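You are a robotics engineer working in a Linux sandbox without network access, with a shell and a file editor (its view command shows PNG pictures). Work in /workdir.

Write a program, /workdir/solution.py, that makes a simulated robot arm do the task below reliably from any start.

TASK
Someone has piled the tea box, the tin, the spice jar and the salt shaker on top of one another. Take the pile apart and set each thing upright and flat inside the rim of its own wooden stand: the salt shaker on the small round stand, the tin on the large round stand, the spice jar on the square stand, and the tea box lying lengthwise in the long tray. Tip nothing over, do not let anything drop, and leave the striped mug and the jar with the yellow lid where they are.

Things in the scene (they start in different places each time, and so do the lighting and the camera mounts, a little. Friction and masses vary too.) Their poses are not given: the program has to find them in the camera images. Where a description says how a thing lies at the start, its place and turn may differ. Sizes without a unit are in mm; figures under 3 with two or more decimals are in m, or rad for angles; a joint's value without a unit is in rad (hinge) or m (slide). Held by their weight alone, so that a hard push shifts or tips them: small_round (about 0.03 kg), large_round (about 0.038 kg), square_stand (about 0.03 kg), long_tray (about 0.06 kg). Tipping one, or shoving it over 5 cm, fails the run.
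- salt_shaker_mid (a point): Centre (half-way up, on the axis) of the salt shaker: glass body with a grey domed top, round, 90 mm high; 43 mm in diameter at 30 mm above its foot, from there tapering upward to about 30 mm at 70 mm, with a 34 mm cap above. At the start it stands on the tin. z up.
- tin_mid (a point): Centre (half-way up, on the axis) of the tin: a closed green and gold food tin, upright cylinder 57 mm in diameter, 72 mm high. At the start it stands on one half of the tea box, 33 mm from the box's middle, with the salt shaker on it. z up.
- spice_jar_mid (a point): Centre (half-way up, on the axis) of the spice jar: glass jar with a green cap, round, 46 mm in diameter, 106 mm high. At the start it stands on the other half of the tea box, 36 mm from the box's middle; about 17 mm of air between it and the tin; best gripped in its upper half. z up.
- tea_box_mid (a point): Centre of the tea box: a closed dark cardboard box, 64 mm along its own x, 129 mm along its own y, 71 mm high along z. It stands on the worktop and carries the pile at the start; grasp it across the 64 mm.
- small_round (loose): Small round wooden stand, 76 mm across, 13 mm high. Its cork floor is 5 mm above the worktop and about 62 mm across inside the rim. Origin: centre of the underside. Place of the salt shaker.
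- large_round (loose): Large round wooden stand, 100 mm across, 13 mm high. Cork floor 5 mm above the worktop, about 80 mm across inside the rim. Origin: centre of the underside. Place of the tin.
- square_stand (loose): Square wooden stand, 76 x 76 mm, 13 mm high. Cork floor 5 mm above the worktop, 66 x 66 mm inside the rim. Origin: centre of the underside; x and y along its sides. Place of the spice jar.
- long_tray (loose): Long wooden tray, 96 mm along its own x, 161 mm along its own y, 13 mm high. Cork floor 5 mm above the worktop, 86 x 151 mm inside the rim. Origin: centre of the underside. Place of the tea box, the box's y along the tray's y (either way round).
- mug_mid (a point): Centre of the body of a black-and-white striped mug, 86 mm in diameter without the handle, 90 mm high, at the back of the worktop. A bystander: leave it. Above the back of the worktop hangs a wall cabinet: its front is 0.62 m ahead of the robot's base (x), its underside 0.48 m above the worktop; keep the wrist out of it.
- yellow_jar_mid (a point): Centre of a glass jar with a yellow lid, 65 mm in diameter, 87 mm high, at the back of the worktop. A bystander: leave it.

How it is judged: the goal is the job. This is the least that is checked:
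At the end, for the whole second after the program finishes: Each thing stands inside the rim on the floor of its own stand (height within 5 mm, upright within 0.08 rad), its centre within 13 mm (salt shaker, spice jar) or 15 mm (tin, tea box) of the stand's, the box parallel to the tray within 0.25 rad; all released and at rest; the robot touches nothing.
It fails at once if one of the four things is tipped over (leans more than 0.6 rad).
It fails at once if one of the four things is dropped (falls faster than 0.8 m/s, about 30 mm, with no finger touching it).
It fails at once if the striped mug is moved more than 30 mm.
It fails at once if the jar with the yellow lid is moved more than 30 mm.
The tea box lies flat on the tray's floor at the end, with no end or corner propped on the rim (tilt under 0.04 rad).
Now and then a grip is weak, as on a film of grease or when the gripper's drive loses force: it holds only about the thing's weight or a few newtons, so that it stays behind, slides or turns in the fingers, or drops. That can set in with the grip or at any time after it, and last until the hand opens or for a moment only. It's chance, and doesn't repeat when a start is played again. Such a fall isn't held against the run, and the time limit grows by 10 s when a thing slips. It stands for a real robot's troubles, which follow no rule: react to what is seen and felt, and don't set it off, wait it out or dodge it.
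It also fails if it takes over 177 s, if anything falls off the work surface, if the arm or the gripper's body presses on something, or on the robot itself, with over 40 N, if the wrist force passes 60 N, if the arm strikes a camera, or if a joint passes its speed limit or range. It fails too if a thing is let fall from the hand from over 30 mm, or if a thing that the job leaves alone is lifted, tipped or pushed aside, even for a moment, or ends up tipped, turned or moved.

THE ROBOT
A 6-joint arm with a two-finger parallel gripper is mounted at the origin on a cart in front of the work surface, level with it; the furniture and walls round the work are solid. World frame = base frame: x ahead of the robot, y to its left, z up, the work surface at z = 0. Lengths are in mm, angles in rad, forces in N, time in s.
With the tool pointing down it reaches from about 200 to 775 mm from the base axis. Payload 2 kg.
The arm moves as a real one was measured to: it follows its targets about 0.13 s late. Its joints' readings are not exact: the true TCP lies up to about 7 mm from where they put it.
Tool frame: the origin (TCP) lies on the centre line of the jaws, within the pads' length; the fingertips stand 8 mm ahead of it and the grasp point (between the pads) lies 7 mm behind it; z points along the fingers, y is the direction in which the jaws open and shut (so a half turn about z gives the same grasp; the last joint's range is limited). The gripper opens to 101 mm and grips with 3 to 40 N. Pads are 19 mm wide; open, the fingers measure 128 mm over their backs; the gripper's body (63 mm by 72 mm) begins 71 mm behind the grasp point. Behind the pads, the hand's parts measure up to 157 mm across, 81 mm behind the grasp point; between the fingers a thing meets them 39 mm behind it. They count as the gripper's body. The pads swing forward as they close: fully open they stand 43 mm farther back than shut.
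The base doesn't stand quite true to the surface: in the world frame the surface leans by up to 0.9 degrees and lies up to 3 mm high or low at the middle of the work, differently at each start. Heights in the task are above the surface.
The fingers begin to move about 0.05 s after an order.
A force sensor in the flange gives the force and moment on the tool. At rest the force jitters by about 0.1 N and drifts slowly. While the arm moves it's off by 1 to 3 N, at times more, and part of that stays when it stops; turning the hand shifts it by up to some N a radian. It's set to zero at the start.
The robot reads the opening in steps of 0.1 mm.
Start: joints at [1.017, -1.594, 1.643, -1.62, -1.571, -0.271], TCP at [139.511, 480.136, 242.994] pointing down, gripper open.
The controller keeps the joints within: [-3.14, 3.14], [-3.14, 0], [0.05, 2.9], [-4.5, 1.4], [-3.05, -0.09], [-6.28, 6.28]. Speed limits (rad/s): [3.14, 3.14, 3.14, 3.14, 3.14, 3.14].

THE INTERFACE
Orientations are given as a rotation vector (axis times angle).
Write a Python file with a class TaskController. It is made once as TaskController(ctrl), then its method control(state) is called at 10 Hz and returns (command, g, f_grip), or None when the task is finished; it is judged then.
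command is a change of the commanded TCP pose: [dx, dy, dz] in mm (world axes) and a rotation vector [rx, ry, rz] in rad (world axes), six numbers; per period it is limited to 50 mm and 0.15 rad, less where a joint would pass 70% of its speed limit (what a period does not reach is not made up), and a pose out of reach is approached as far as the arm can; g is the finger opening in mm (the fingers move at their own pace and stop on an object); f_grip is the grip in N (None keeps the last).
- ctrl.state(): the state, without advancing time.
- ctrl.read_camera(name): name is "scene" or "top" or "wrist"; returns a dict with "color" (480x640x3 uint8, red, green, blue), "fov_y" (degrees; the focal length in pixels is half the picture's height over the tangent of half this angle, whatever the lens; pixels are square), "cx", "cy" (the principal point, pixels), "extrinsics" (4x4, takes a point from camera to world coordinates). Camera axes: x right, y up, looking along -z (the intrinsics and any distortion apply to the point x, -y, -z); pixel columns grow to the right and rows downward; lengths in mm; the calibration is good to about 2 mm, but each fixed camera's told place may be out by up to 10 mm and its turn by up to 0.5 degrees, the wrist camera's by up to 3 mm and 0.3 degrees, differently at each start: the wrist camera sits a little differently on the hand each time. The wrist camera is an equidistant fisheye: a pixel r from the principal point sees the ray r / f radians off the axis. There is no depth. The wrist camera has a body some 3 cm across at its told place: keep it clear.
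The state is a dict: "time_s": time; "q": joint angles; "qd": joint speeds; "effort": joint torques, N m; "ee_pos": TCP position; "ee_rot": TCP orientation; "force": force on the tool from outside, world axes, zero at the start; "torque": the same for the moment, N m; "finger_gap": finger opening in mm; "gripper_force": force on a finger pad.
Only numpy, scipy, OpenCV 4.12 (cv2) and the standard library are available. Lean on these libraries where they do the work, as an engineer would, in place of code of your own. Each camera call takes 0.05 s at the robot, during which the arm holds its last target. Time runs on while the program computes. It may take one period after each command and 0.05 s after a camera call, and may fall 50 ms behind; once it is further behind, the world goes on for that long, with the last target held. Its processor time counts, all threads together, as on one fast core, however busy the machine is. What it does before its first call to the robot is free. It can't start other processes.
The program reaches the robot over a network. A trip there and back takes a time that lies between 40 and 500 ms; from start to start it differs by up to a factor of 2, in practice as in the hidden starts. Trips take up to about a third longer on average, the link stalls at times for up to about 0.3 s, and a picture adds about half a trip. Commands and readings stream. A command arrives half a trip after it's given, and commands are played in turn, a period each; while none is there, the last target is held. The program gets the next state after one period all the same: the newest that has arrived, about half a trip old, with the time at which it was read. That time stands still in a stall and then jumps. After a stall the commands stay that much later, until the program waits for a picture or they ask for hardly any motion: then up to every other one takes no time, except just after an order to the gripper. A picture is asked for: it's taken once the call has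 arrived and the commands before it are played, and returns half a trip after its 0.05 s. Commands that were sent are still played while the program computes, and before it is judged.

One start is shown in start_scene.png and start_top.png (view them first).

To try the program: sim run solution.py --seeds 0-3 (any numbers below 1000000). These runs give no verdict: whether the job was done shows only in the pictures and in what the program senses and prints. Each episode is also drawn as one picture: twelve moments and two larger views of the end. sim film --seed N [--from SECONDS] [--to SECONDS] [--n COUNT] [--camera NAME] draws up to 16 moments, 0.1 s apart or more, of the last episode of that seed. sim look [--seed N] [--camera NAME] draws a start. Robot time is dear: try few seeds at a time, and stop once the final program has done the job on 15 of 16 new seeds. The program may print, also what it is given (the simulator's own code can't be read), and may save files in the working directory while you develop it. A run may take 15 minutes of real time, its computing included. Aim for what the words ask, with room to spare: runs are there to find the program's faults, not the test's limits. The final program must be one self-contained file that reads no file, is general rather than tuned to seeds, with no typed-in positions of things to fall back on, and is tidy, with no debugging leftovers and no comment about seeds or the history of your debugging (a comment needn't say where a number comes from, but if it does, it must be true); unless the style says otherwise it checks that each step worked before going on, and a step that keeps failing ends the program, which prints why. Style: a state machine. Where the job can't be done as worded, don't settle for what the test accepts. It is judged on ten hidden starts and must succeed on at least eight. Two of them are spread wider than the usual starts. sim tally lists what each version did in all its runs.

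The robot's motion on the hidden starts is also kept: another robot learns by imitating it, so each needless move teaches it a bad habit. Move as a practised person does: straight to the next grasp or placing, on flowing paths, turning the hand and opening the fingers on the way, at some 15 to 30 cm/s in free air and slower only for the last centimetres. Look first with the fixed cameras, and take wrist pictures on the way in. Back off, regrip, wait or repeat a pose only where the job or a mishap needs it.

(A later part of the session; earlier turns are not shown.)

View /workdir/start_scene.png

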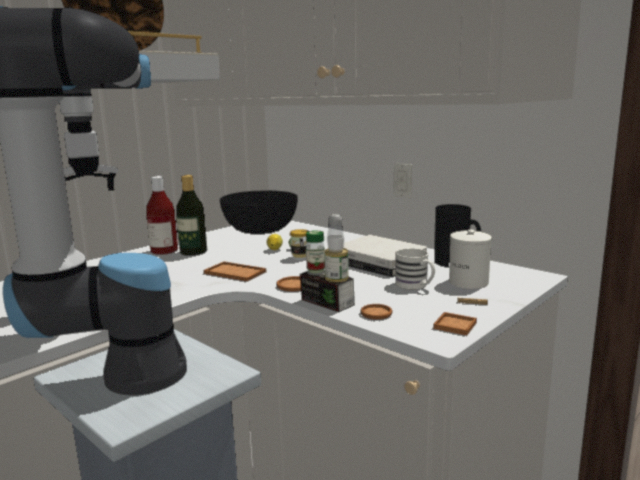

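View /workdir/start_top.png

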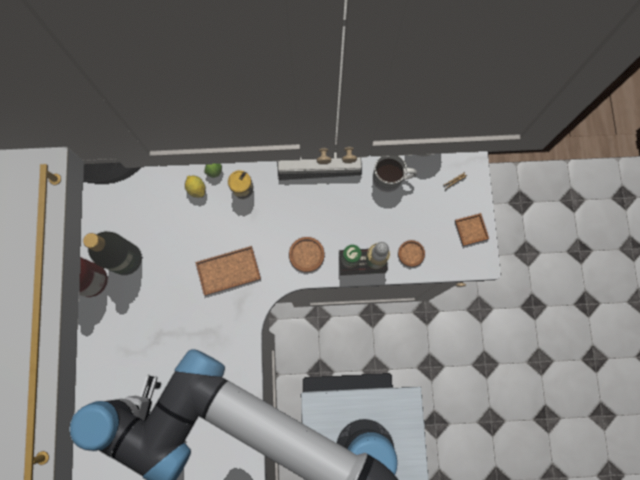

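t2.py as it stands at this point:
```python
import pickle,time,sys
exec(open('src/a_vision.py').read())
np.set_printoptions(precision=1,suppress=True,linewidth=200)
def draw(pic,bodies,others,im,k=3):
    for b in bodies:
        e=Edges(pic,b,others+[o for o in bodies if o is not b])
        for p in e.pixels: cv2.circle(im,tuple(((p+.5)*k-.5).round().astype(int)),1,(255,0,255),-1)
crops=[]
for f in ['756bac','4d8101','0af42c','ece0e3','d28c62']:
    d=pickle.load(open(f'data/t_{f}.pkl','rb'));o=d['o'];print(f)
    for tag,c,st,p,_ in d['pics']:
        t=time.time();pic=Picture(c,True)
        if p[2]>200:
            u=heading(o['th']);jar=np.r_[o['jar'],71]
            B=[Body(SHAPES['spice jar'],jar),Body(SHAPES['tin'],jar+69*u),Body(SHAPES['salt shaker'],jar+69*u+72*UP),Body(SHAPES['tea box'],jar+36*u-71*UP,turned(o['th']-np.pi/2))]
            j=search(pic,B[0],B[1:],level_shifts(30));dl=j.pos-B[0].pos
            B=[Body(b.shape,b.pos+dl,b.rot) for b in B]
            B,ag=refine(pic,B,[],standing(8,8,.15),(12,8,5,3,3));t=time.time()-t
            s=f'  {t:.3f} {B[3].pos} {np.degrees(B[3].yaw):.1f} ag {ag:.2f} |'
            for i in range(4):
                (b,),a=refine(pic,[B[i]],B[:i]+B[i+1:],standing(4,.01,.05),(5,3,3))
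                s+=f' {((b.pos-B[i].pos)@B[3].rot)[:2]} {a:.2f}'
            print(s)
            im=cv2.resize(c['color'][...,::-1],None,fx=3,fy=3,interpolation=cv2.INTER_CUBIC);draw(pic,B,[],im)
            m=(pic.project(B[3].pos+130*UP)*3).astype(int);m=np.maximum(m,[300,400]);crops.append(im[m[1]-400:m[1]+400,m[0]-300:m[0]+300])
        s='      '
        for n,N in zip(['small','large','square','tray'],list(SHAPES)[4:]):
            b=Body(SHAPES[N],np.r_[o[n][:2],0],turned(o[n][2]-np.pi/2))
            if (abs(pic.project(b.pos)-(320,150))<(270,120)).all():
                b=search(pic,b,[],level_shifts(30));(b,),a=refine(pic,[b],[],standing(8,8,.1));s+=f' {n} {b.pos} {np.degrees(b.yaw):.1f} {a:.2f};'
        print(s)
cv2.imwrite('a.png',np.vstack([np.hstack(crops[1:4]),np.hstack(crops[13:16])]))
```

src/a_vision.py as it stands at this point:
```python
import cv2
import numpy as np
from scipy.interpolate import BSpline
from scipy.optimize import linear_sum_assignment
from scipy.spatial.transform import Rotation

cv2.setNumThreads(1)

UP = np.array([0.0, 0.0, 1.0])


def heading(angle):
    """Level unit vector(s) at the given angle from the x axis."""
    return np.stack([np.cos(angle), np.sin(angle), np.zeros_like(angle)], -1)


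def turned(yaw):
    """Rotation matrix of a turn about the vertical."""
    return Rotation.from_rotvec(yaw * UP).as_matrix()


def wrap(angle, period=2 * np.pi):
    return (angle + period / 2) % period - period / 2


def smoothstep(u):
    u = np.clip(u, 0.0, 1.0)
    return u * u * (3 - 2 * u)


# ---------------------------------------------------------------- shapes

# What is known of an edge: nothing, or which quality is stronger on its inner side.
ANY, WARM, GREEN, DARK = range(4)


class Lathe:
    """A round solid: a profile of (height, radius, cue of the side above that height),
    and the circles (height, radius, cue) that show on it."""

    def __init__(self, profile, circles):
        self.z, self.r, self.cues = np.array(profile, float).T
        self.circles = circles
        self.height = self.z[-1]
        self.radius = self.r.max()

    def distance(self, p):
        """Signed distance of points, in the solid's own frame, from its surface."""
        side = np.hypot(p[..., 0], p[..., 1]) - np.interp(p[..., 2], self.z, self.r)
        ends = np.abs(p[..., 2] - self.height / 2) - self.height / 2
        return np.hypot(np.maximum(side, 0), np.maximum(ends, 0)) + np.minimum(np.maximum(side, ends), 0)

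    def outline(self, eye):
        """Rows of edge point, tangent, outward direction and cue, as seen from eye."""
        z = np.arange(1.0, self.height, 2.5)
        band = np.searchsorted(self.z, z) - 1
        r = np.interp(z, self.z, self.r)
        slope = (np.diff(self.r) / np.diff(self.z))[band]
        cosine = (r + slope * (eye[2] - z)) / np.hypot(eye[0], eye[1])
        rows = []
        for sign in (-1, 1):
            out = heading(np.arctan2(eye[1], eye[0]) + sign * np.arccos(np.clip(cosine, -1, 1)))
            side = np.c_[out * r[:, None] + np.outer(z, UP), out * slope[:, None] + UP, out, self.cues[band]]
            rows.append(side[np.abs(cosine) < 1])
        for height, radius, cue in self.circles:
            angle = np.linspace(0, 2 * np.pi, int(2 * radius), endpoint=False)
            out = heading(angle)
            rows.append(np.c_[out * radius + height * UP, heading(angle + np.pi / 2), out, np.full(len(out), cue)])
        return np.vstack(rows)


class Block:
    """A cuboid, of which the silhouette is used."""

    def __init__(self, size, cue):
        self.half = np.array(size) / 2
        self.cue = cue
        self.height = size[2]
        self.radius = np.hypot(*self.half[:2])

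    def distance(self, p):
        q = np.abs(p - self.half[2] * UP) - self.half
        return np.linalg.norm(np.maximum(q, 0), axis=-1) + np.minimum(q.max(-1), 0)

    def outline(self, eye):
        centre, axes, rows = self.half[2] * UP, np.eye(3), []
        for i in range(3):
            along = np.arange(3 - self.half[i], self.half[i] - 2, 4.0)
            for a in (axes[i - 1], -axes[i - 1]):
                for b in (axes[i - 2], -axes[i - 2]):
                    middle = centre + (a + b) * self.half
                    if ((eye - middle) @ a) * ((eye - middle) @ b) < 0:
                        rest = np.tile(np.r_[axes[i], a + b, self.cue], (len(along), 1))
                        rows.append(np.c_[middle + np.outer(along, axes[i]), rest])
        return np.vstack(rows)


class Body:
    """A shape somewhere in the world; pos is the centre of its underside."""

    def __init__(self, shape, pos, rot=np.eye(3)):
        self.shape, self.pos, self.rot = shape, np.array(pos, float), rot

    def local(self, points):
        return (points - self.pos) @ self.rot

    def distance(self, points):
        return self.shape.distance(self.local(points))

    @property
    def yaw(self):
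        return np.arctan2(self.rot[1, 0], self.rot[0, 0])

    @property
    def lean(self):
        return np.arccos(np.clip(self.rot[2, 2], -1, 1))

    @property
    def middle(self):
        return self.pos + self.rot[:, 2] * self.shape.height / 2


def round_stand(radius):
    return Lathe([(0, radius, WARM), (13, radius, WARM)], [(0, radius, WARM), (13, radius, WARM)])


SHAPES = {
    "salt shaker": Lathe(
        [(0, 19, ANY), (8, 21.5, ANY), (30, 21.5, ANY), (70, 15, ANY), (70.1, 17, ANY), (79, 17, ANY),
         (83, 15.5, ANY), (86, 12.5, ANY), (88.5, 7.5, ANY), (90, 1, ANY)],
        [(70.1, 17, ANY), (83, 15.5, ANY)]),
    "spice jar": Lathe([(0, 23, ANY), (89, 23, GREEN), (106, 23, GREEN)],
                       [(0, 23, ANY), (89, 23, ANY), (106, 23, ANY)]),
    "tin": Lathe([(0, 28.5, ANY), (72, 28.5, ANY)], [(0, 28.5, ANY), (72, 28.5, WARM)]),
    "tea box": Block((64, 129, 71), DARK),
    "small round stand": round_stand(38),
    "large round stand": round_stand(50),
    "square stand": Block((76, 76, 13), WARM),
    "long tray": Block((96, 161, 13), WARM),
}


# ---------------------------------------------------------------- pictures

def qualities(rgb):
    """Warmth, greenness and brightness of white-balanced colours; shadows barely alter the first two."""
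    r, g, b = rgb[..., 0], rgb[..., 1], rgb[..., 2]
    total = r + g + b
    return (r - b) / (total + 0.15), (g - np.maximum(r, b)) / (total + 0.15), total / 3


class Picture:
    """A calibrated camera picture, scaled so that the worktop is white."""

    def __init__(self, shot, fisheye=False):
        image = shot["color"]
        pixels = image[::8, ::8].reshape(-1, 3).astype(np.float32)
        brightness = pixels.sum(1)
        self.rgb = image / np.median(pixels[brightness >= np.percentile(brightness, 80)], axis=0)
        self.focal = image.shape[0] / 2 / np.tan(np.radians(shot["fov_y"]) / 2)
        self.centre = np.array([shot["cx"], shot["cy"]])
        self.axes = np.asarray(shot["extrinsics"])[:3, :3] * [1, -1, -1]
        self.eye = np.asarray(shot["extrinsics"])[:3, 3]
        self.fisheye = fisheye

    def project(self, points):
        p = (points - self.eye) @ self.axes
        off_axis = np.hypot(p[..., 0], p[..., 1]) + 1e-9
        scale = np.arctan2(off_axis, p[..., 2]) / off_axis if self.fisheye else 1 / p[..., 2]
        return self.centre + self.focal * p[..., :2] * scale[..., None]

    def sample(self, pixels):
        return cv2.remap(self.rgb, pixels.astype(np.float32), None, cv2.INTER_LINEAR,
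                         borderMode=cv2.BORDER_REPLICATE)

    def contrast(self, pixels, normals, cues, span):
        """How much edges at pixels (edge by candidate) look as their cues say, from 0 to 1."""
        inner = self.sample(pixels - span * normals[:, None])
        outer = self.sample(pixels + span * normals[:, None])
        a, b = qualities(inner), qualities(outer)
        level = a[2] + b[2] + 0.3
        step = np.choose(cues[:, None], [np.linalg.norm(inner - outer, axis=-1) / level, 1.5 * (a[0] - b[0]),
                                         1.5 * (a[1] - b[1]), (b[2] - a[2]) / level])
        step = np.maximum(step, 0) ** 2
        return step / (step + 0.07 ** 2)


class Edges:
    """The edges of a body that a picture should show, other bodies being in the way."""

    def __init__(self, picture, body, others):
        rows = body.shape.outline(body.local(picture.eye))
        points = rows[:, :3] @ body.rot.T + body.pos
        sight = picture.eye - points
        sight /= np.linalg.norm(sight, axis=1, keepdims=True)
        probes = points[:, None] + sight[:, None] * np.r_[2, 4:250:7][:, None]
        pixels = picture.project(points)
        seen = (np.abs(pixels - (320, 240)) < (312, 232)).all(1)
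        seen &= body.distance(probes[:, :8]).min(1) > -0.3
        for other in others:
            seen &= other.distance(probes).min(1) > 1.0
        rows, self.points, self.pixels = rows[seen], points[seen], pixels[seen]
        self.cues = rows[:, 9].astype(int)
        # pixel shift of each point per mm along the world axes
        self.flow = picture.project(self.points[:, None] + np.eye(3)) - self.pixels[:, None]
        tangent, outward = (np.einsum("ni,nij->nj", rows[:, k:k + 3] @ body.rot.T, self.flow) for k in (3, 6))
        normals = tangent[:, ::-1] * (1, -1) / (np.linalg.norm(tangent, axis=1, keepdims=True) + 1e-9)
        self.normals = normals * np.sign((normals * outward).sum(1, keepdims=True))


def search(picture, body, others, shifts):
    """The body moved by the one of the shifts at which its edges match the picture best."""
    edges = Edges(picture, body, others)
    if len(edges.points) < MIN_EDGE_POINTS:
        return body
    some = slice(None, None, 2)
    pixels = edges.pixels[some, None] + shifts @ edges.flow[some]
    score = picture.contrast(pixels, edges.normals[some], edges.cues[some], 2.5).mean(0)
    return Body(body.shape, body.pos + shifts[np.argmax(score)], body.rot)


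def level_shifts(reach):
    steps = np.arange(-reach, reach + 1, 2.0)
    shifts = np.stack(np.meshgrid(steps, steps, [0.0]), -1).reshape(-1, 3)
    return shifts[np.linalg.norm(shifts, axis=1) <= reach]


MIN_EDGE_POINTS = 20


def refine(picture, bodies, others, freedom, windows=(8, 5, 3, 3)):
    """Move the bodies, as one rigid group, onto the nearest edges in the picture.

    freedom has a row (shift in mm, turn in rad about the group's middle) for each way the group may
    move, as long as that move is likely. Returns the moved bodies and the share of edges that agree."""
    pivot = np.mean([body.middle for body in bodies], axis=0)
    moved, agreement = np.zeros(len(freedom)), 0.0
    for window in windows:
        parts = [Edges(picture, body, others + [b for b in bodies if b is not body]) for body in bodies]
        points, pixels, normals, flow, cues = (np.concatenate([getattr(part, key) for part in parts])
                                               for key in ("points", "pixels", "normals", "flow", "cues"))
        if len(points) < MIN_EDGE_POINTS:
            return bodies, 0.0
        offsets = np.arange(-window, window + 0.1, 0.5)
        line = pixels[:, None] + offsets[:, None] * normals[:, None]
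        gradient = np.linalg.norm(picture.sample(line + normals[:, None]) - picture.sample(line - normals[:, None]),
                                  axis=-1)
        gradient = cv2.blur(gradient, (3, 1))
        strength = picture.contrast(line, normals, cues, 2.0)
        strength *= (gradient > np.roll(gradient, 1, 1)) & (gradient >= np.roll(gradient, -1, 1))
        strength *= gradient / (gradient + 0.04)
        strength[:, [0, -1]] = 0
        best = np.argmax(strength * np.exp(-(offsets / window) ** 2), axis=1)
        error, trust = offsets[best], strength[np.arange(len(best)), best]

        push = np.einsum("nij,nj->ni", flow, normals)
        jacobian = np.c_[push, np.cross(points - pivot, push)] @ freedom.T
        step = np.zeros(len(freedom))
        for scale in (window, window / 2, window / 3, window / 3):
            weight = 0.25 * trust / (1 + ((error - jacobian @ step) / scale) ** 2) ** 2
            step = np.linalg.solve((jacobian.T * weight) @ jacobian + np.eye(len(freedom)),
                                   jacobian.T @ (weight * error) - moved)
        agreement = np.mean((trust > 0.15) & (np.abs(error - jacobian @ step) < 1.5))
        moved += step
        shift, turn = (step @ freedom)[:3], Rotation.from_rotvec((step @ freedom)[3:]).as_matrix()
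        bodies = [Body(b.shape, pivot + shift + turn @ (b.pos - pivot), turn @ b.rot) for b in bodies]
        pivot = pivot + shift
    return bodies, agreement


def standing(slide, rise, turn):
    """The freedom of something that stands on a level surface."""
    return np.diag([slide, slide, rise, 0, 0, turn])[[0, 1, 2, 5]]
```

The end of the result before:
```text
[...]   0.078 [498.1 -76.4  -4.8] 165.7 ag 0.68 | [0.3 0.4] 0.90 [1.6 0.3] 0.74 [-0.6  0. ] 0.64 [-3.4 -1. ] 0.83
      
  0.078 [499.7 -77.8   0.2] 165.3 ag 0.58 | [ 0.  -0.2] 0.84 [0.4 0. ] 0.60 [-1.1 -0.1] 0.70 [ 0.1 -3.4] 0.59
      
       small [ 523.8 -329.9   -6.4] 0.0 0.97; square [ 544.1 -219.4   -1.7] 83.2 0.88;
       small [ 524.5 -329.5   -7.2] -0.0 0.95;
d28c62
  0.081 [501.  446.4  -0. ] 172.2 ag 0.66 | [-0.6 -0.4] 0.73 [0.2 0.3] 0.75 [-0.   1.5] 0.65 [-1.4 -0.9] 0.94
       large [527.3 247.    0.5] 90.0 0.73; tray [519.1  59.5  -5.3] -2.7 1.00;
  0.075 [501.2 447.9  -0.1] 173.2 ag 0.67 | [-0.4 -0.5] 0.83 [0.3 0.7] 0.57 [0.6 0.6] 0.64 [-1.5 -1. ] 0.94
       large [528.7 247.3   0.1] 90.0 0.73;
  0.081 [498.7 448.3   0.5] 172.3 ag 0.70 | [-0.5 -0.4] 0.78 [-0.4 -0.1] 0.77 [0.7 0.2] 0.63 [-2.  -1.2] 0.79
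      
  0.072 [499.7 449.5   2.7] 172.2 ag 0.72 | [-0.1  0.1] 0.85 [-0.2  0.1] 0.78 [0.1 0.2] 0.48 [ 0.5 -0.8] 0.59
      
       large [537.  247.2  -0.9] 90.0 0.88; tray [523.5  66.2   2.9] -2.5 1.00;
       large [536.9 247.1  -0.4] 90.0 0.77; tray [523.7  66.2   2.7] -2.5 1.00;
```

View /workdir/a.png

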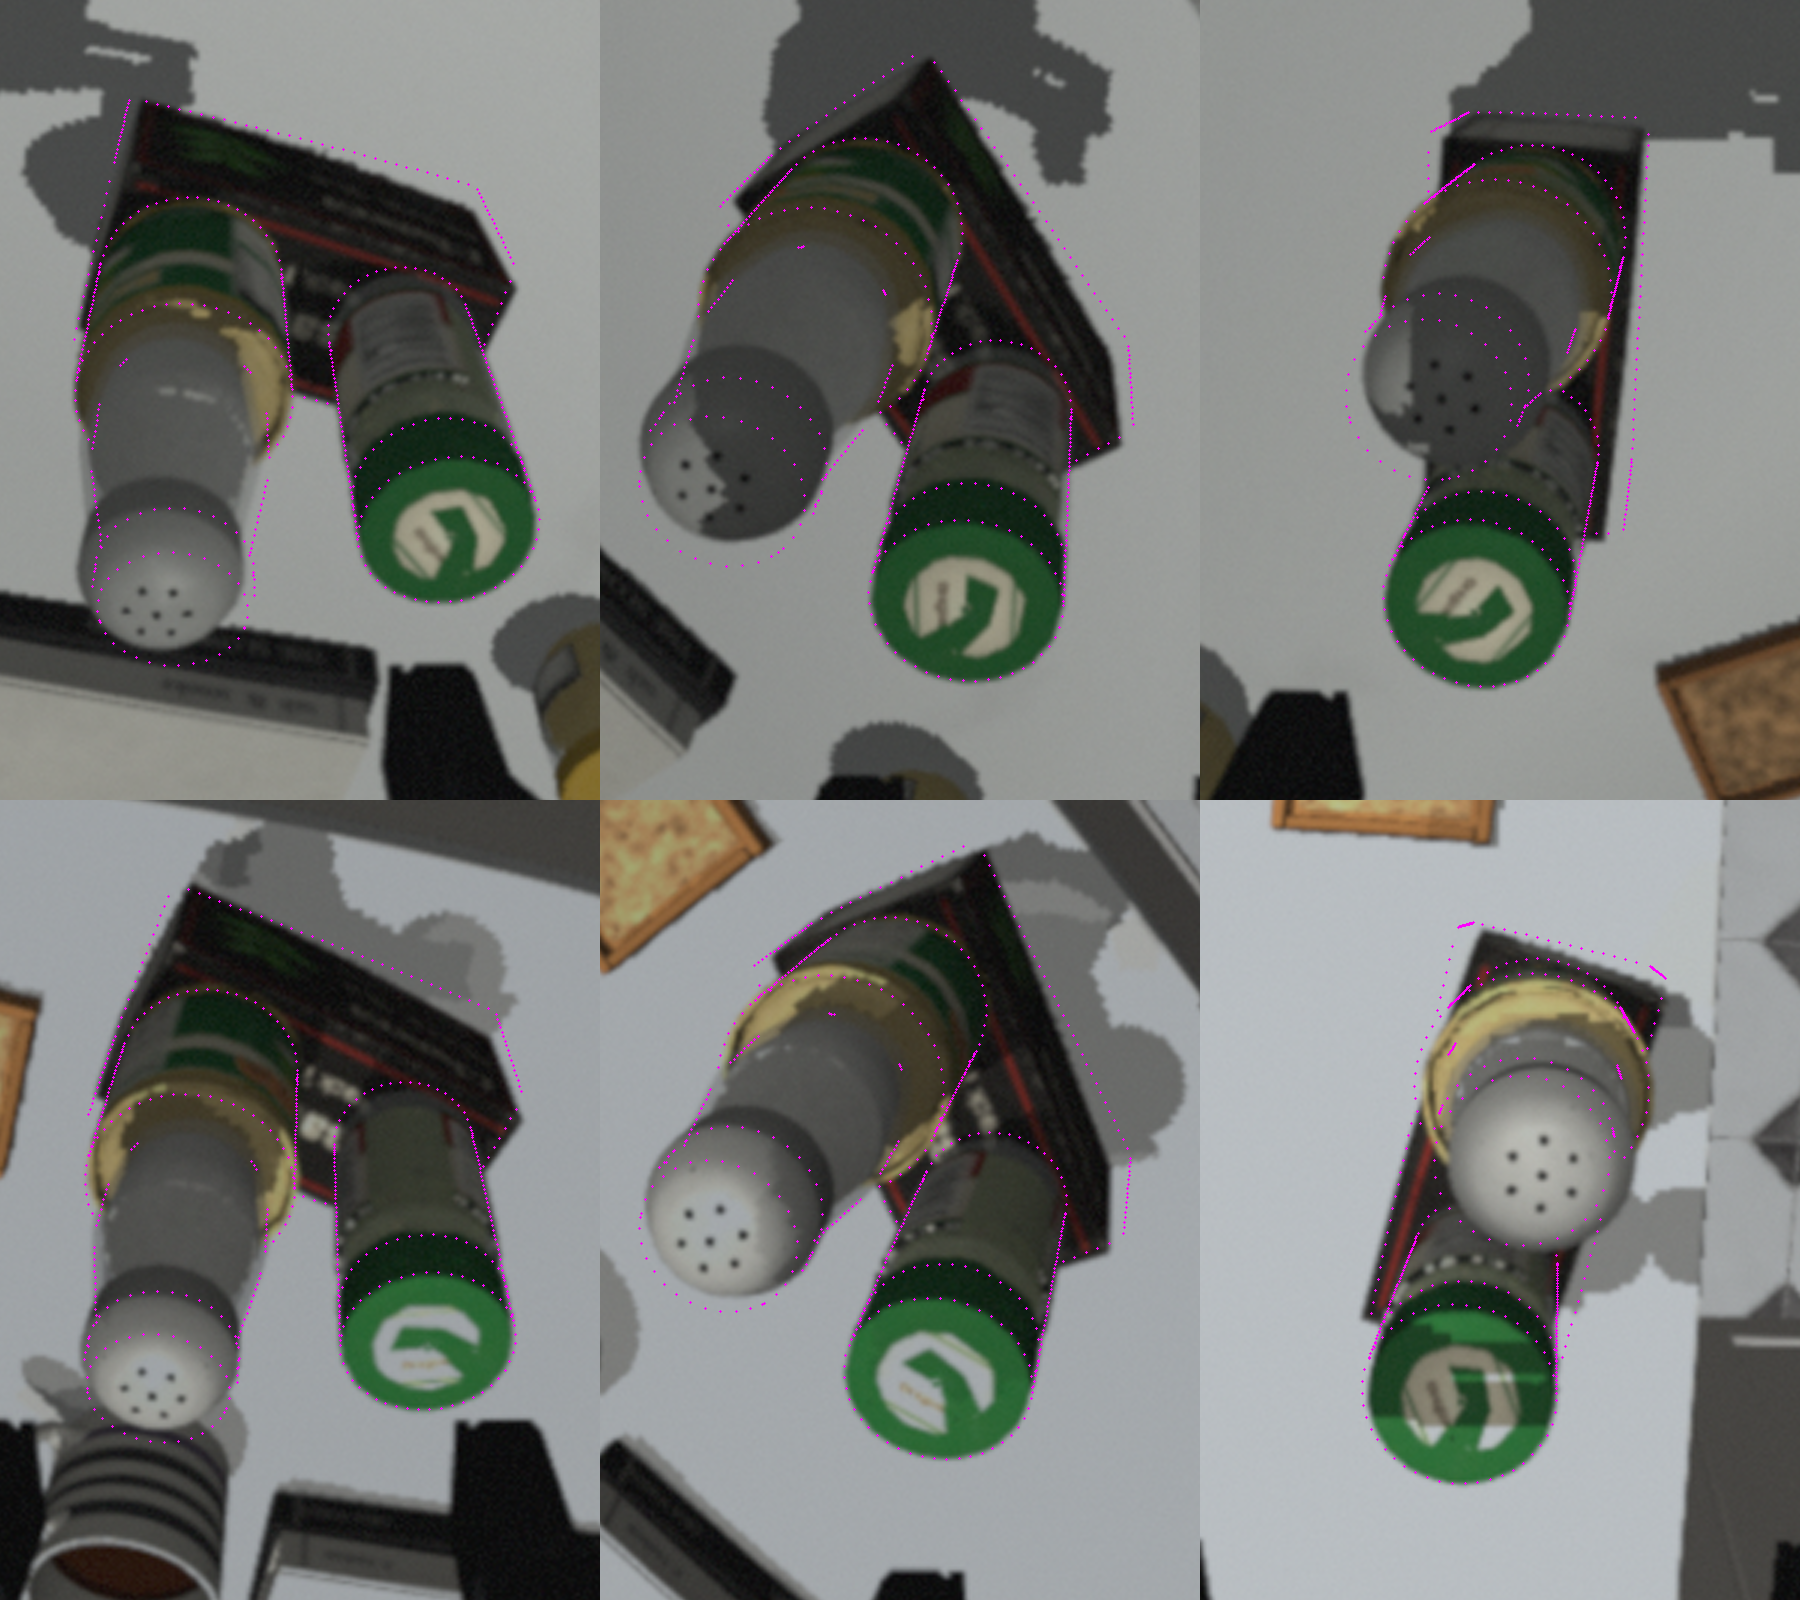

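```bash
cd /workdir; cat > t3.py <<'E'
import pickle,time,sys
exec(open('src/a_vision.py').read())
from scipy.optimize import least_squares,minimize
np.set_printoptions(precision=2,suppress=True,linewidth=200)
V=[];S=[]
for f in ['756bac','4d8101','0af42c','ece0e3','d28c62']:
    d=pickle.load(open(f'data/t_{f}.pkl','rb'));o=d['o']
    for tag,c,st,p,_ in d['pics']:
        pic=Picture(c,True)
        if p[2]>200:
            u=heading(o['th']);jar=np.r_[o['jar'],71]
            B=[Body(SHAPES['spice jar'],jar),Body(SHAPES['tin'],jar+69*u),Body(SHAPES['salt shaker'],jar+69*u+72*UP),Body(SHAPES['tea box'],jar+36*u-71*UP,turned(o['th']-np.pi/2))]
            j=search(pic,B[0],B[1:],level_shifts(30));dl=j.pos-B[0].pos
            B=[Body(b.shape,b.pos+dl,b.rot) for b in B]
            (j,),ag=refine(pic,B[:1],B[1:],standing(8,8,.0));dl=j.pos-B[0].pos
            B=[Body(b.shape,b.pos+dl,b.rot) for b in B]
            bh=cv2.morphologyEx(np.log(pic.rgb.mean(2)+.05).astype(np.float32),cv2.MORPH_BLACKHAT,np.ones((5,5)))
            best=(0,)
            sh=level_shifts(24)/2;sh=np.vstack([sh+[a,b,0] for a in (0,.33,.66) for b in (0,.33,.66)])
            for rr in (5.5,6,6.5,7):
              for a0 in np.arange(0,1.04,.1):
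                P=np.vstack([[0,0,90],heading(a0+np.arange(6)*np.pi/3)*rr+89*UP])
                v=np.clip(cv2.remap(bh,pic.project(B[2].pos+sh[:,None]+P).astype(np.float32),None,1),0,.4);v=np.sort(v,1)[:,:5].mean(1)
                if v.max()>best[0]:best=(v.max(),sh[v.argmax()],rr)
            print(f,j.pos,best,B[2].pos+best[1]);V.append((pic,B[2].pos+best[1]))
        else:
          for n,N in zip(['small','large'],list(SHAPES)[4:]):
            b=Body(SHAPES[N],np.r_[o[n][:2],0])
            if (abs(pic.project(b.pos)-(320,150))<(270,120)).all(): 
                b=search(pic,b,[],level_shifts(30));m=pic.project(b.pos).astype(int);S.append(cv2.resize(c['color'][m[1]-80:m[1]+80,m[0]-80:m[0]+80,::-1]*1.3,None,fx=4,fy=4,interpolation=2))
# unwrap: near-side generator and flank
T=[]
for pic,pos in [V[i] for i in (0,1,4,5,6,9,10,12,16,17)]:
    e=pic.eye-pos;a=np.arctan2(e[1],e[0]);z=np.arange(100,-10,-.2);r=np.arange(-25,25,.2)
    P=pos+z[:,None,None]*UP+r[None,:,None]*heading(a+np.pi/2)
    im=np.clip(pic.sample(pic.project(P))*230,0,255).astype(np.uint8)[...,::-1].copy()
    for b in [Body(SHAPES['salt shaker'],pos)]:
        pass
    T.append(im)
pickle.dump(V,open('data/V.pkl','wb'))
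cv2.imwrite('a.png',np.hstack([s for s in S if s.shape==(640,640,3)][::2]))
def mk(x):
    zb,rc,zd,zt,pw=x;t=np.linspace(0,1,7)[1:]*np.pi/2
    prof=[(0,19,0),(8,21.5,0),(30,21.5,0),(zb-.1,15,0),(zb,rc,0),(zd,rc,0)]+[(zd+(zt-zd)*np.sin(a)**pw,rc*max(np.cos(a),0.01)**pw,0) for a in t]
    return prof
def cost(x):
    prof=mk(x);tot=0
    for pic,pos in V:
        e=pic.eye-pos;zz=np.array(prof)[4:]
        P=(pos+zz[:,0,None,None]*UP+zz[:,1,None,None]*heading(np.linspace(0,6.283,90))).reshape(-1,3)
        h=cv2.convexHull(pic.project(P).astype(np.float32))[:,0];n=np.roll(h,-1,0)-h;L=np.linalg.norm(n,axis=1);m=h+n/2;n=n[:,::-1]*(1,-1)/L[:,None]
        g=np.linalg.norm(pic.sample((m+1.5*n)[:,None])-pic.sample((m-1.5*n)[:,None]),axis=-1)[:,0]
        tot+=(g/(g+.2)*L).sum()/L.sum()
    return -tot/len(V)
for x0 in ([66,17,78,90,1],[68,17,80,90,.8],[64,17,76,90,1]):
    r=minimize(cost,x0,method='Nelder-Mead',options=dict(maxfev=300,initial_simplex=np.vstack([x0,x0+np.diag([2,.5,2,1,.1])])));print(r.x,r.fun)
print(np.array(mk(r.x)))
E
python3 t3.py
```

View /workdir/a.png

```text
756bac [548.23 143.16  74.2 ] (np.float32(0.33178964), array([-2.34, -4.67,  0.  ]), 6) [538.68  69.87 146.2 ]
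756bac [549.18 144.99  73.81] (np.float32(0.4), array([-2.34, -4.34,  0.  ]), 6) [539.63  72.03 145.81]
756bac [546.56 145.69  72.23] (np.float32(0.39482665), array([-2.67, -4.34,  0.  ]), 6.5) [536.68  72.73 144.23]
756bac [545.64 144.8   72.8 ] (np.float32(0.4), array([-3.67, -3.34,  0.  ]), 6) [534.76  72.84 144.8 ]
4d8101 [471.85 333.23  72.16] (np.float32(0.26813167), array([ 8.33, -5.  ,  0.  ]), 6.5) [504.9  392.64 144.16]
4d8101 [471.64 334.22  71.57] (np.float32(0.39204657), array([ 7.66, -3.67,  0.  ]), 6.5) [504.02 394.96 143.57]
4d8101 [474.25 334.45  71.92] (np.float32(0.29425853), array([7.  , 0.66, 0.  ]), 6.5) [505.98 399.52 143.92]
4d8101 [472.58 333.24  73.4 ] (np.float32(0.39530867), array([4.33, 0.  , 0.  ]), 6) [501.64 397.66 145.4 ]
0af42c [544.95 260.24  74.24] (np.float32(0.31019664), array([ 0., -1.,  0.]), 6.5) [559.3  326.73 146.24]
0af42c [546.92 261.03  72.11] (np.float32(0.38893226), array([-0.34,  0.66,  0.  ]), 6) [560.93 329.18 144.11]
0af42c [548.37 262.79  71.85] (np.float32(0.23181267), array([-0.67,  4.  ,  0.  ]), 6.5) [562.04 334.29 143.85]
0af42c [546.08 259.88  73.57] (np.float32(0.33057827), array([-2.34,  3.  ,  0.  ]), 6) [558.08 330.37 145.57]
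ece0e3 [502.78 -41.89  69.69] (np.float32(0.2282044), array([ 3.66, -7.  ,  0.  ]), 7) [ 492.09 -116.39  141.69]
ece0e3 [504.04 -42.01  69.71] (np.float32(0.3924921), array([-5.34,  0.  ,  0.  ]), 6) [ 484.35 -109.5   141.71]
ece0e3 [504.96 -42.86  68.66] (np.float32(0.4), array([-5.  ,  0.33,  0.  ]), 6) [ 485.62 -110.02  140.66]
ece0e3 [508.99 -40.83  66.9 ] (np.float32(0.4), array([-7.  ,  0.33,  0.  ]), 6) [ 487.64 -107.99  138.9 ]
d28c62 [506.47 482.34  71.  ] (np.float32(0.27572232), array([ 0.66, -2.  ,  0.  ]), 6) [496.34 412.18 143.  ]
d28c62 [506.4  484.25  70.5 ] (np.float32(0.31520566), array([ 1.66, -1.67,  0.  ]), 6.5) [497.27 414.43 142.5 ]
d28c62 [502.3  483.14  73.68] (np.float32(0.4), array([1.33, 0.  , 0.  ]), 6) [492.84 414.99 145.68]
d28c62 [504.68 485.24  73.54] (np.float32(0.4), array([-1.  ,  0.33,  0.  ]), 6) [492.89 417.42 145.54]
[65.84 17.31 75.84 91.2   1.02] -0.6021844148635864
[65.87 17.31 75.82 90.69  0.98] -0.6019191145896912
[65.77 17.26 75.8  90.19  0.93] -0.601575493812561
[[ 0.   19.    0.  ]
 [ 8.   21.5   0.  ]
 [30.   21.5   0.  ]
 [65.67 15.    0.  ]
 [65.77 17.26  0.  ]
 [75.8  17.26  0.  ]
 [79.89 16.71  0.  ]
 [83.35 15.09  0.  ]
 [86.22 12.49  0.  ]
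 [88.38  9.05  0.  ]
 [89.73  4.9   0.  ]
 [90.19  0.24  0.  ]]
[ WARN:0@4.373] global loadsave.cpp:1063 imwrite_ Unsupported depth image for selected encoder is fallbacked to CV_8U.
```

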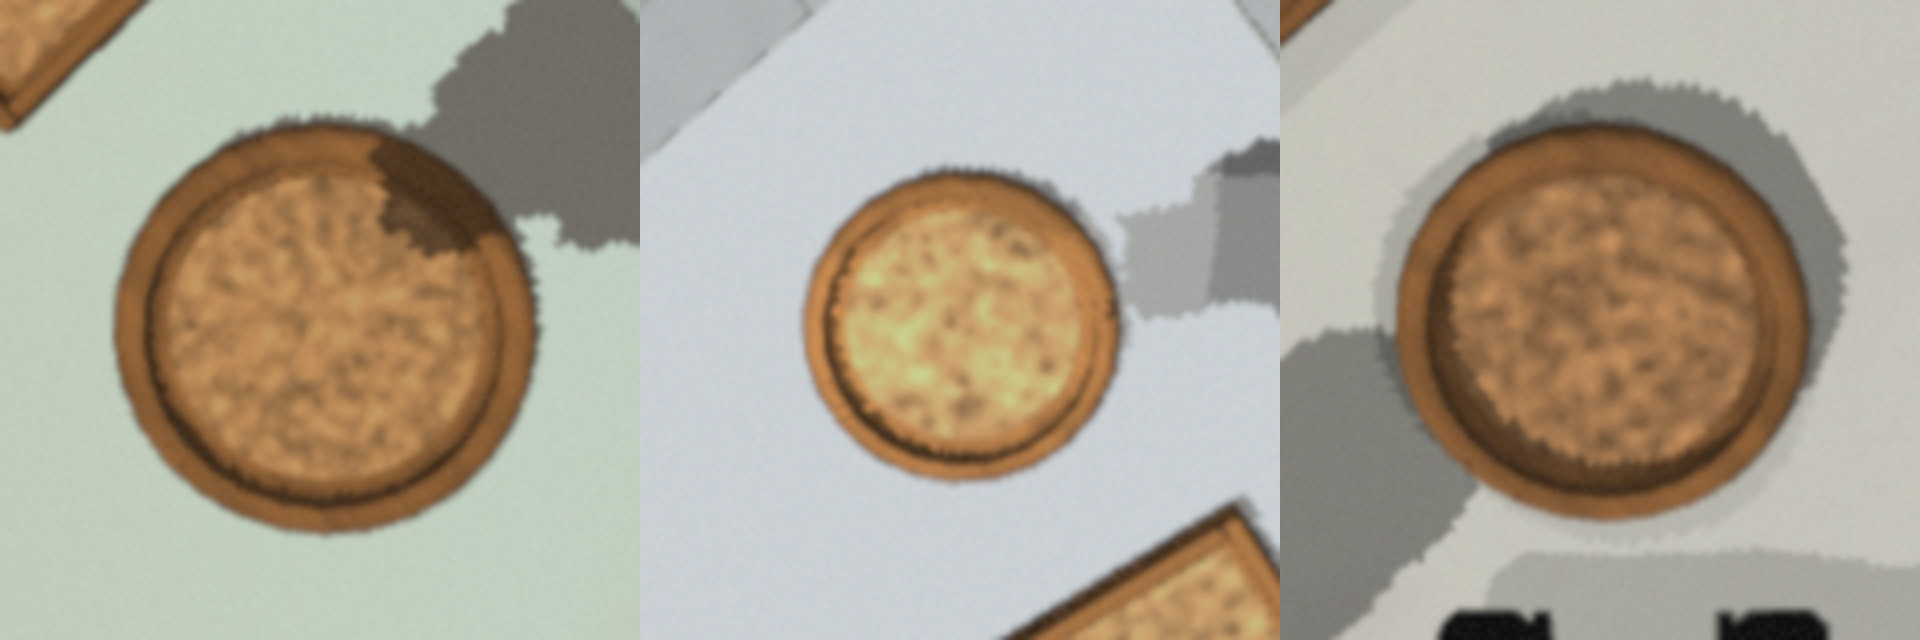

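```bash
cd /workdir; python3 - <<'E'
s=open('src/a_vision.py').read()
a=s.index('class Lathe');b=s.index('class Block')
s=s[:a]+'''class Lathe:
    """A round solid. Each row of the profile gives a height, the radius there, the cue of the
    side above it, and the cue of the circle there if that shows as a line (else None)."""

    def __init__(self, *profile):
        self.z, self.r, self.side_cues = np.array([row[:3] for row in profile], float).T
        self.circle_cues = [row[3] for row in profile]
        self.height = self.z[-1]
        self.radius = self.r.max()

    def distance(self, p):
        """Signed distance of points, in the solid's own frame, from its surface."""
        side = np.hypot(p[..., 0], p[..., 1]) - np.interp(p[..., 2], self.z, self.r)
        ends = np.abs(p[..., 2] - self.height / 2) - self.height / 2
        return np.hypot(np.maximum(side, 0), np.maximum(ends, 0)) + np.minimum(np.maximum(side, ends), 0)

    def outline(self, eye):
        """Rows of edge point, tangent, outward direction and cue, as seen from eye."""
        slopes = np.diff(self.r) / np.diff(self.z)
        z = np.arange(1.0, self.height, 2.5)
        band = np.searchsorted(self.z, z) - 1
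        r = np.interp(z, self.z, self.r)
        cosine = (r + slopes[band] * (eye[2] - z)) / (np.hypot(eye[0], eye[1]) + 1e-9)
        rows = []
        for sign in (-1, 1):
            out = heading(np.arctan2(eye[1], eye[0]) + sign * np.arccos(np.clip(cosine, -1, 1)))
            side = np.c_[out * r[:, None] + np.outer(z, UP), out * slopes[band, None] + UP, out, self.side_cues[band]]
            rows.append(side[np.abs(cosine) < 1])
        slopes = np.r_[1e6, slopes, -1e6]
        for i, cue in enumerate(self.circle_cues):
            angle = np.linspace(0, 2 * np.pi, int(2.5 * self.r[i]), endpoint=False)
            out = heading(angle)
            below, above = (out @ eye - self.r[i] > k * (eye[2] - self.z[i]) for k in slopes[i:i + 2])
            circle = np.c_[out * self.r[i] + self.z[i] * UP, heading(angle + np.pi / 2), out,
                           np.full(len(out), self.side_cues[i] if cue is None else cue)]
            rows.append(circle[below != above if cue is None else below | above])
        return np.vstack(rows)


'''+s[b:]
a=s.index('def round_stand');b=s.index('# ---------------------------------------------------------------- pictures')
s=s[:a]+'''def round_stand(radius):
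    return Lathe((0, radius - 6, WARM, None), (9.5, radius, WARM, None), (12, radius, WARM, None),
                 (13, radius - 1.5, WARM, None))


SHAPES = {
    "salt shaker": Lathe((0, 19, ANY, None), (10, 21.5, ANY, None), (30, 21.5, ANY, None), (65.9, 15.5, ANY, None),
                         (66, 17.2, ANY, ANY), (76, 17.2, ANY, None), (80, 16.6, ANY, None), (83.3, 15, ANY, None),
                         (86.2, 12.4, ANY, None), (88.4, 9, ANY, None), (90, 3, ANY, None)),
    "spice jar": Lathe((0, 21.5, ANY, None), (4, 23, ANY, None), (89, 23, GREEN, ANY), (106, 23, GREEN, ANY)),
    "tin": Lathe((0, 28.5, ANY, None), (69, 28.5, WARM, ANY), (72, 28.5, WARM, None)),
    "tea box": Block((64, 129, 71), DARK),
    "small round stand": round_stand(38),
    "large round stand": round_stand(50),
    "square stand": Block((76, 76, 13), WARM),
    "long tray": Block((96, 161, 13), WARM),
}


'''+s[b:]
s=s.replace('''    @property
    def yaw(self):''','''    def hides(self, points, eye, skin=1.0):
        """Which of the points lie behind this body, grown by skin, as seen from eye."""
        sight = eye - points
        sight /= np.linalg.norm(sight, axis=1, keepdims=True)
        reach = np.hypot(self.shape.radius, self.shape.height / 2)
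        nearest = ((self.middle - points) * sight).sum(1)
        near = np.linalg.norm(points + nearest[:, None] * sight - self.middle, axis=1) < reach
        along = np.maximum(nearest[near, None] + np.linspace(-reach, reach, 25), 2.0)
        hidden = np.zeros(len(points), bool)
        hidden[near] = self.distance(points[near, None] + along[..., None] * sight[near, None]).min(1) < skin
        return hidden

    def shifted(self, shift):
        return Body(self.shape, self.pos + shift, self.rot)

    @property
    def yaw(self):''')
a=s.index('        sight = picture.eye - points');b=s.index('        rows, self.points, self.pixels')
s=s[:a]+'''        pixels = picture.project(points)
        seen = (np.abs(pixels - (320, 240)) < (312, 232)).all(1) & ~body.hides(points, picture.eye, skin=-0.5)
        for other in others:
            seen[seen] = ~other.hides(points[seen], picture.eye)
'''+s[b:]
s=s.replace("return Body(body.shape, body.pos + shifts[np.argmax(score)], body.rot)","return body.shifted(shifts[np.argmax(score)])")
s=s.replace("    some = slice(None, None, 2)\n    pixels = edges.pixels[some, None] + shifts @ edges.flow[some]\n    score = picture.contrast(pixels, edges.normals[some], edges.cues[some], 2.5).mean(0)","    some = slice(None, None, 1 + len(edges.points) // 90)\n    pixels = edges.pixels[some, None] + shifts @ edges.flow[some]\n    score = picture.contrast(pixels, edges.normals[some], edges.cues[some], 2.0).mean(0)")
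open('src/a_vision.py','w').write(s)
E
cat > t2.py <<'E'
import pickle,time,sys
exec(open('src/a_vision.py').read())
np.set_printoptions(precision=1,suppress=True,linewidth=200)
def draw(pic,bodies,others,im,k=3):
    for b in bodies:
        e=Edges(pic,b,others+[o for o in bodies if o is not b])
        for p in e.pixels: cv2.circle(im,tuple(((p+.5)*k-.5).round().astype(int)),1,(255,0,255),-1)
crops=[]
for f in ['756bac','4d8101','0af42c','ece0e3','d28c62']:
    d=pickle.load(open(f'data/t_{f}.pkl','rb'));o=d['o'];print(f)
    for tag,c,st,p,_ in d['pics']:
        t=time.time();pic=Picture(c,True)
        if p[2]>200:
            u=heading(o['th']);jar=np.r_[o['jar'],71]
            B=[Body(SHAPES['spice jar'],jar),Body(SHAPES['tin'],jar+69*u),Body(SHAPES['salt shaker'],jar+69*u+72*UP),Body(SHAPES['tea box'],jar+36*u-71*UP,turned(o['th']-np.pi/2))]
            s=''
            for i,(reach,z,grp) in enumerate([(32,8,[1,2,3]),(14,1.5,[2]),(8,1.5,[]),(10,1.5,[])]):
                oth=B[:i]+B[i+1:]
                b=search(pic,B[i],oth,level_shifts(reach))
                (b,),a=refine(pic,[b],oth,standing(3,z,.1),(5,3,3))
                dl=b.pos-B[i].pos;B[i]=b
                for k in grp:B[k]=B[k].shifted(dl)
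                s+=f' {b.pos} {a:.2f}'
            print(f'{time.time()-t:.3f}',s,round(np.degrees(b.yaw),1))
            im=cv2.resize(c['color'][...,::-1],None,fx=3,fy=3,interpolation=cv2.INTER_CUBIC);draw(pic,B,[],im)
            m=(pic.project(B[3].pos+130*UP)*3).astype(int);m=np.maximum(m,[300,400]);crops.append(im[m[1]-400:m[1]+400,m[0]-300:m[0]+300])
        s='      '
        for n,N in zip(['small','large','square','tray'],list(SHAPES)[4:]):
            b=Body(SHAPES[N],np.r_[o[n][:2],0],turned(o[n][2]-np.pi/2))
            if (abs(pic.project(b.pos)-(320,150))<(270,120)).all():
                b=search(pic,b,[],level_shifts(30));(b,),a=refine(pic,[b],[],standing(8,8,.1));s+=f' {n} {b.pos} {np.degrees(b.yaw):.1f} {a:.2f};'
        if s.strip():print(s)
cv2.imwrite('a.png',np.vstack([np.hstack([crops[i] for i in (1,4,6)]),np.hstack([crops[i] for i in (9,12,17)])]))
E
python3 t2.py
```

View /workdir/a.png

```text
756bac
0.066  [548.4 143.2  74. ] 0.84 [542.1  73.7  74.5] 0.85 [538.5  70.2 146.4] 0.76 [549.4 108.    2.4] 0.95 170.9
       large [535.5 -87.5   3.6] -0.0 1.00; square [464.3 292.1   7. ] -71.9 0.96;
0.060  [549.2 145.   73.8] 0.87 [542.3  75.2  74. ] 0.78 [539.4  72.2 146. ] 0.91 [549.8 110.    2.4] 0.85 171.2
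       large [537.  -87.7   2.2] -0.0 1.00; square [465.  293.4   6.7] -72.0 0.97;
0.063  [545.8 145.   73.2] 0.77 [537.5  74.8  73.3] 0.77 [535.6  72.6 145.5] 0.90 [546.2 110.9   1.9] 0.76 171.2
       square [461.6 293.1   6.4] -72.1 1.00; tray [439.2 462.7   9.2] -11.8 1.00;
0.068  [545.7 145.2  72.3] 0.83 [533.6  71.3  72.4] 0.69 [535.1  72.8 144.4] 0.75 [546.9 117.7   1.3] 0.69 171.6
       square [458.3 290.7   6.3] -72.2 0.89; tray [435.9 461.9   8.5] -11.8 0.84;
       square [458.3 290.8   7. ] -72.1 0.96;
4d8101
0.063  [470.3 334.2  73.8] 0.63 [500.3 399.1  73.9] 0.80 [502.  393.7 146.3] 0.76 [486.5 367.6   2.3] 0.94 -19.3
       large [516.7 150.6  -0.1] -0.0 0.83;
0.058  [471.4 334.2  71.8] 0.70 [497.9 401.3  71.8] 0.72 [502.6 395.3 144.5] 0.81 [486.2 368.9   1. ] 0.94 -19.0
       large [516.7 150.9  -0.3] 0.0 0.84;
0.066  [473.8 334.2  72.5] 0.76 [497.8 398.1  72.4] 0.87 [504.5 399.3 144.6] 0.73 [488.5 370.3   1.5] 0.72 -18.9
0.059  [473.  333.6  72.1] 0.89 [499.6 399.3  72.3] 0.81 [501.6 397.4 145.4] 0.85 [488.3 373.6   1. ] 0.64 -18.8
       large [526.3 147.4   3.2] 0.0 0.97; tray [501.8 -18.3   6.1] 1.1 1.00;
       large [526.7 147.3   3.4] 0.0 0.93;
0af42c
0.060  [545.8 259.9  73.6] 0.82 [558.  328.7  73.7] 0.85 [560.  327.  145.9] 0.76 [557.8 292.7   2.2] 0.94 -11.6
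       square [525.  157.4   0.9] 88.8 0.97;
0.064  [546.4 261.2  72.6] 0.77 [561.6 330.1  73.1] 0.85 [559.6 329.4 145.6] 0.79 [557.5 294.8   1.5] 0.94 -11.7
       square [524.3 159.4   1.8] 88.8 0.99;
0.064  [546.8 261.3  74.2] 0.85 [559.7 327.8  73.9] 0.87 [560.2 331.7 146.2] 0.72 [557.  294.    3.3] 0.72 -11.5
       square [524.1 158.6   3.8] 89.2 1.00;
0.058  [546.  259.9  73.5] 0.87 [558.5 325.6  73.5] 0.57 [558.  330.  145.9] 0.80 [553.1 292.9   2.3] 0.77 -13.7
       square [529.2 157.6   4.7] 89.0 1.00; tray [498.5 -14.3   7.7] -4.8 0.96;
       square [529.3 157.4   4.8] 89.2 1.00;
ece0e3
0.067  [502.6 -42.   69.9] 0.85 [ 486.2 -108.3   69.8] 0.91 [ 483.5 -109.2  142. ] 0.77 [500.6 -75.9  -2.1] 0.91 160.6
       small [ 511.3 -324.8   -3.9] -0.0 0.98; large [522.4 254.4   4.4] 90.0 0.77; square [ 535.7 -218.4   -4.1] 82.3 1.00;
0.063  [504.2 -41.9  69.5] 0.88 [ 487.2 -107.9   69.6] 0.80 [ 485.4 -109.1  141.3] 0.79 [504.1 -76.3  -1.8] 0.65 164.5
       small [ 512.6 -325.3   -3. ] -0.0 0.95; large [523.4 254.    4.5] 90.0 0.80; square [ 536.3 -218.    -3.1] 82.5 1.00;
0.063  [504.2 -43.5  70. ] 0.82 [ 487.2 -108.7   69.6] 0.86 [ 485.8 -109.7  141.1] 0.84 [504.9 -77.2  -1.2] 0.58 165.9
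0.068  [508.9 -41.1  67.6] 0.91 [ 489.7 -107.9   67.4] 0.80 [ 487.3 -107.7  139.3] 0.76 [495.2 -70.4  -3.4] 0.57 166.9
       small [ 523.2 -330.2   -4.2] 0.0 0.99; square [ 543.9 -219.7   -1.3] 83.1 0.87;
       small [ 523.4 -330.    -4.4] -0.0 0.98;
d28c62
0.062  [504.6 482.2  71.3] 0.81 [496.1 413.5  71.1] 0.75 [495.9 412.3 143.6] 0.74 [502.6 447.   -0.2] 0.94 174.5
       large [528.6 246.    0.3] 90.0 0.99; tray [519.1  59.5  -5.3] -2.7 1.00;
0.065  [504.  483.4  72.8] 0.83 [493.1 413.3  73. ] 0.65 [494.7 414.2 145. ] 0.77 [502.4 448.6   1.1] 0.94 174.7
       large [529.7 246.7  -0.1] 90.0 0.98;
0.062  [502.5 483.3  73.6] 0.87 [494.  415.4  73.3] 0.76 [493.2 415.3 145.2] 0.82 [500.5 449.1   2.2] 0.82 174.6
0.068  [504.9 485.8  72.7] 0.82 [495.9 417.2  72.8] 0.83 [492.9 417.9 144.9] 0.85 [501.6 459.6   1.7] 0.73 174.2
       large [537.  247.2   0.1] 90.0 0.98; tray [523.5  66.2   2.9] -2.5 1.00;
       large [537.1 247.3   0.4] 90.0 0.94; tray [523.6  66.2   2.8] -2.5 1.00;
```

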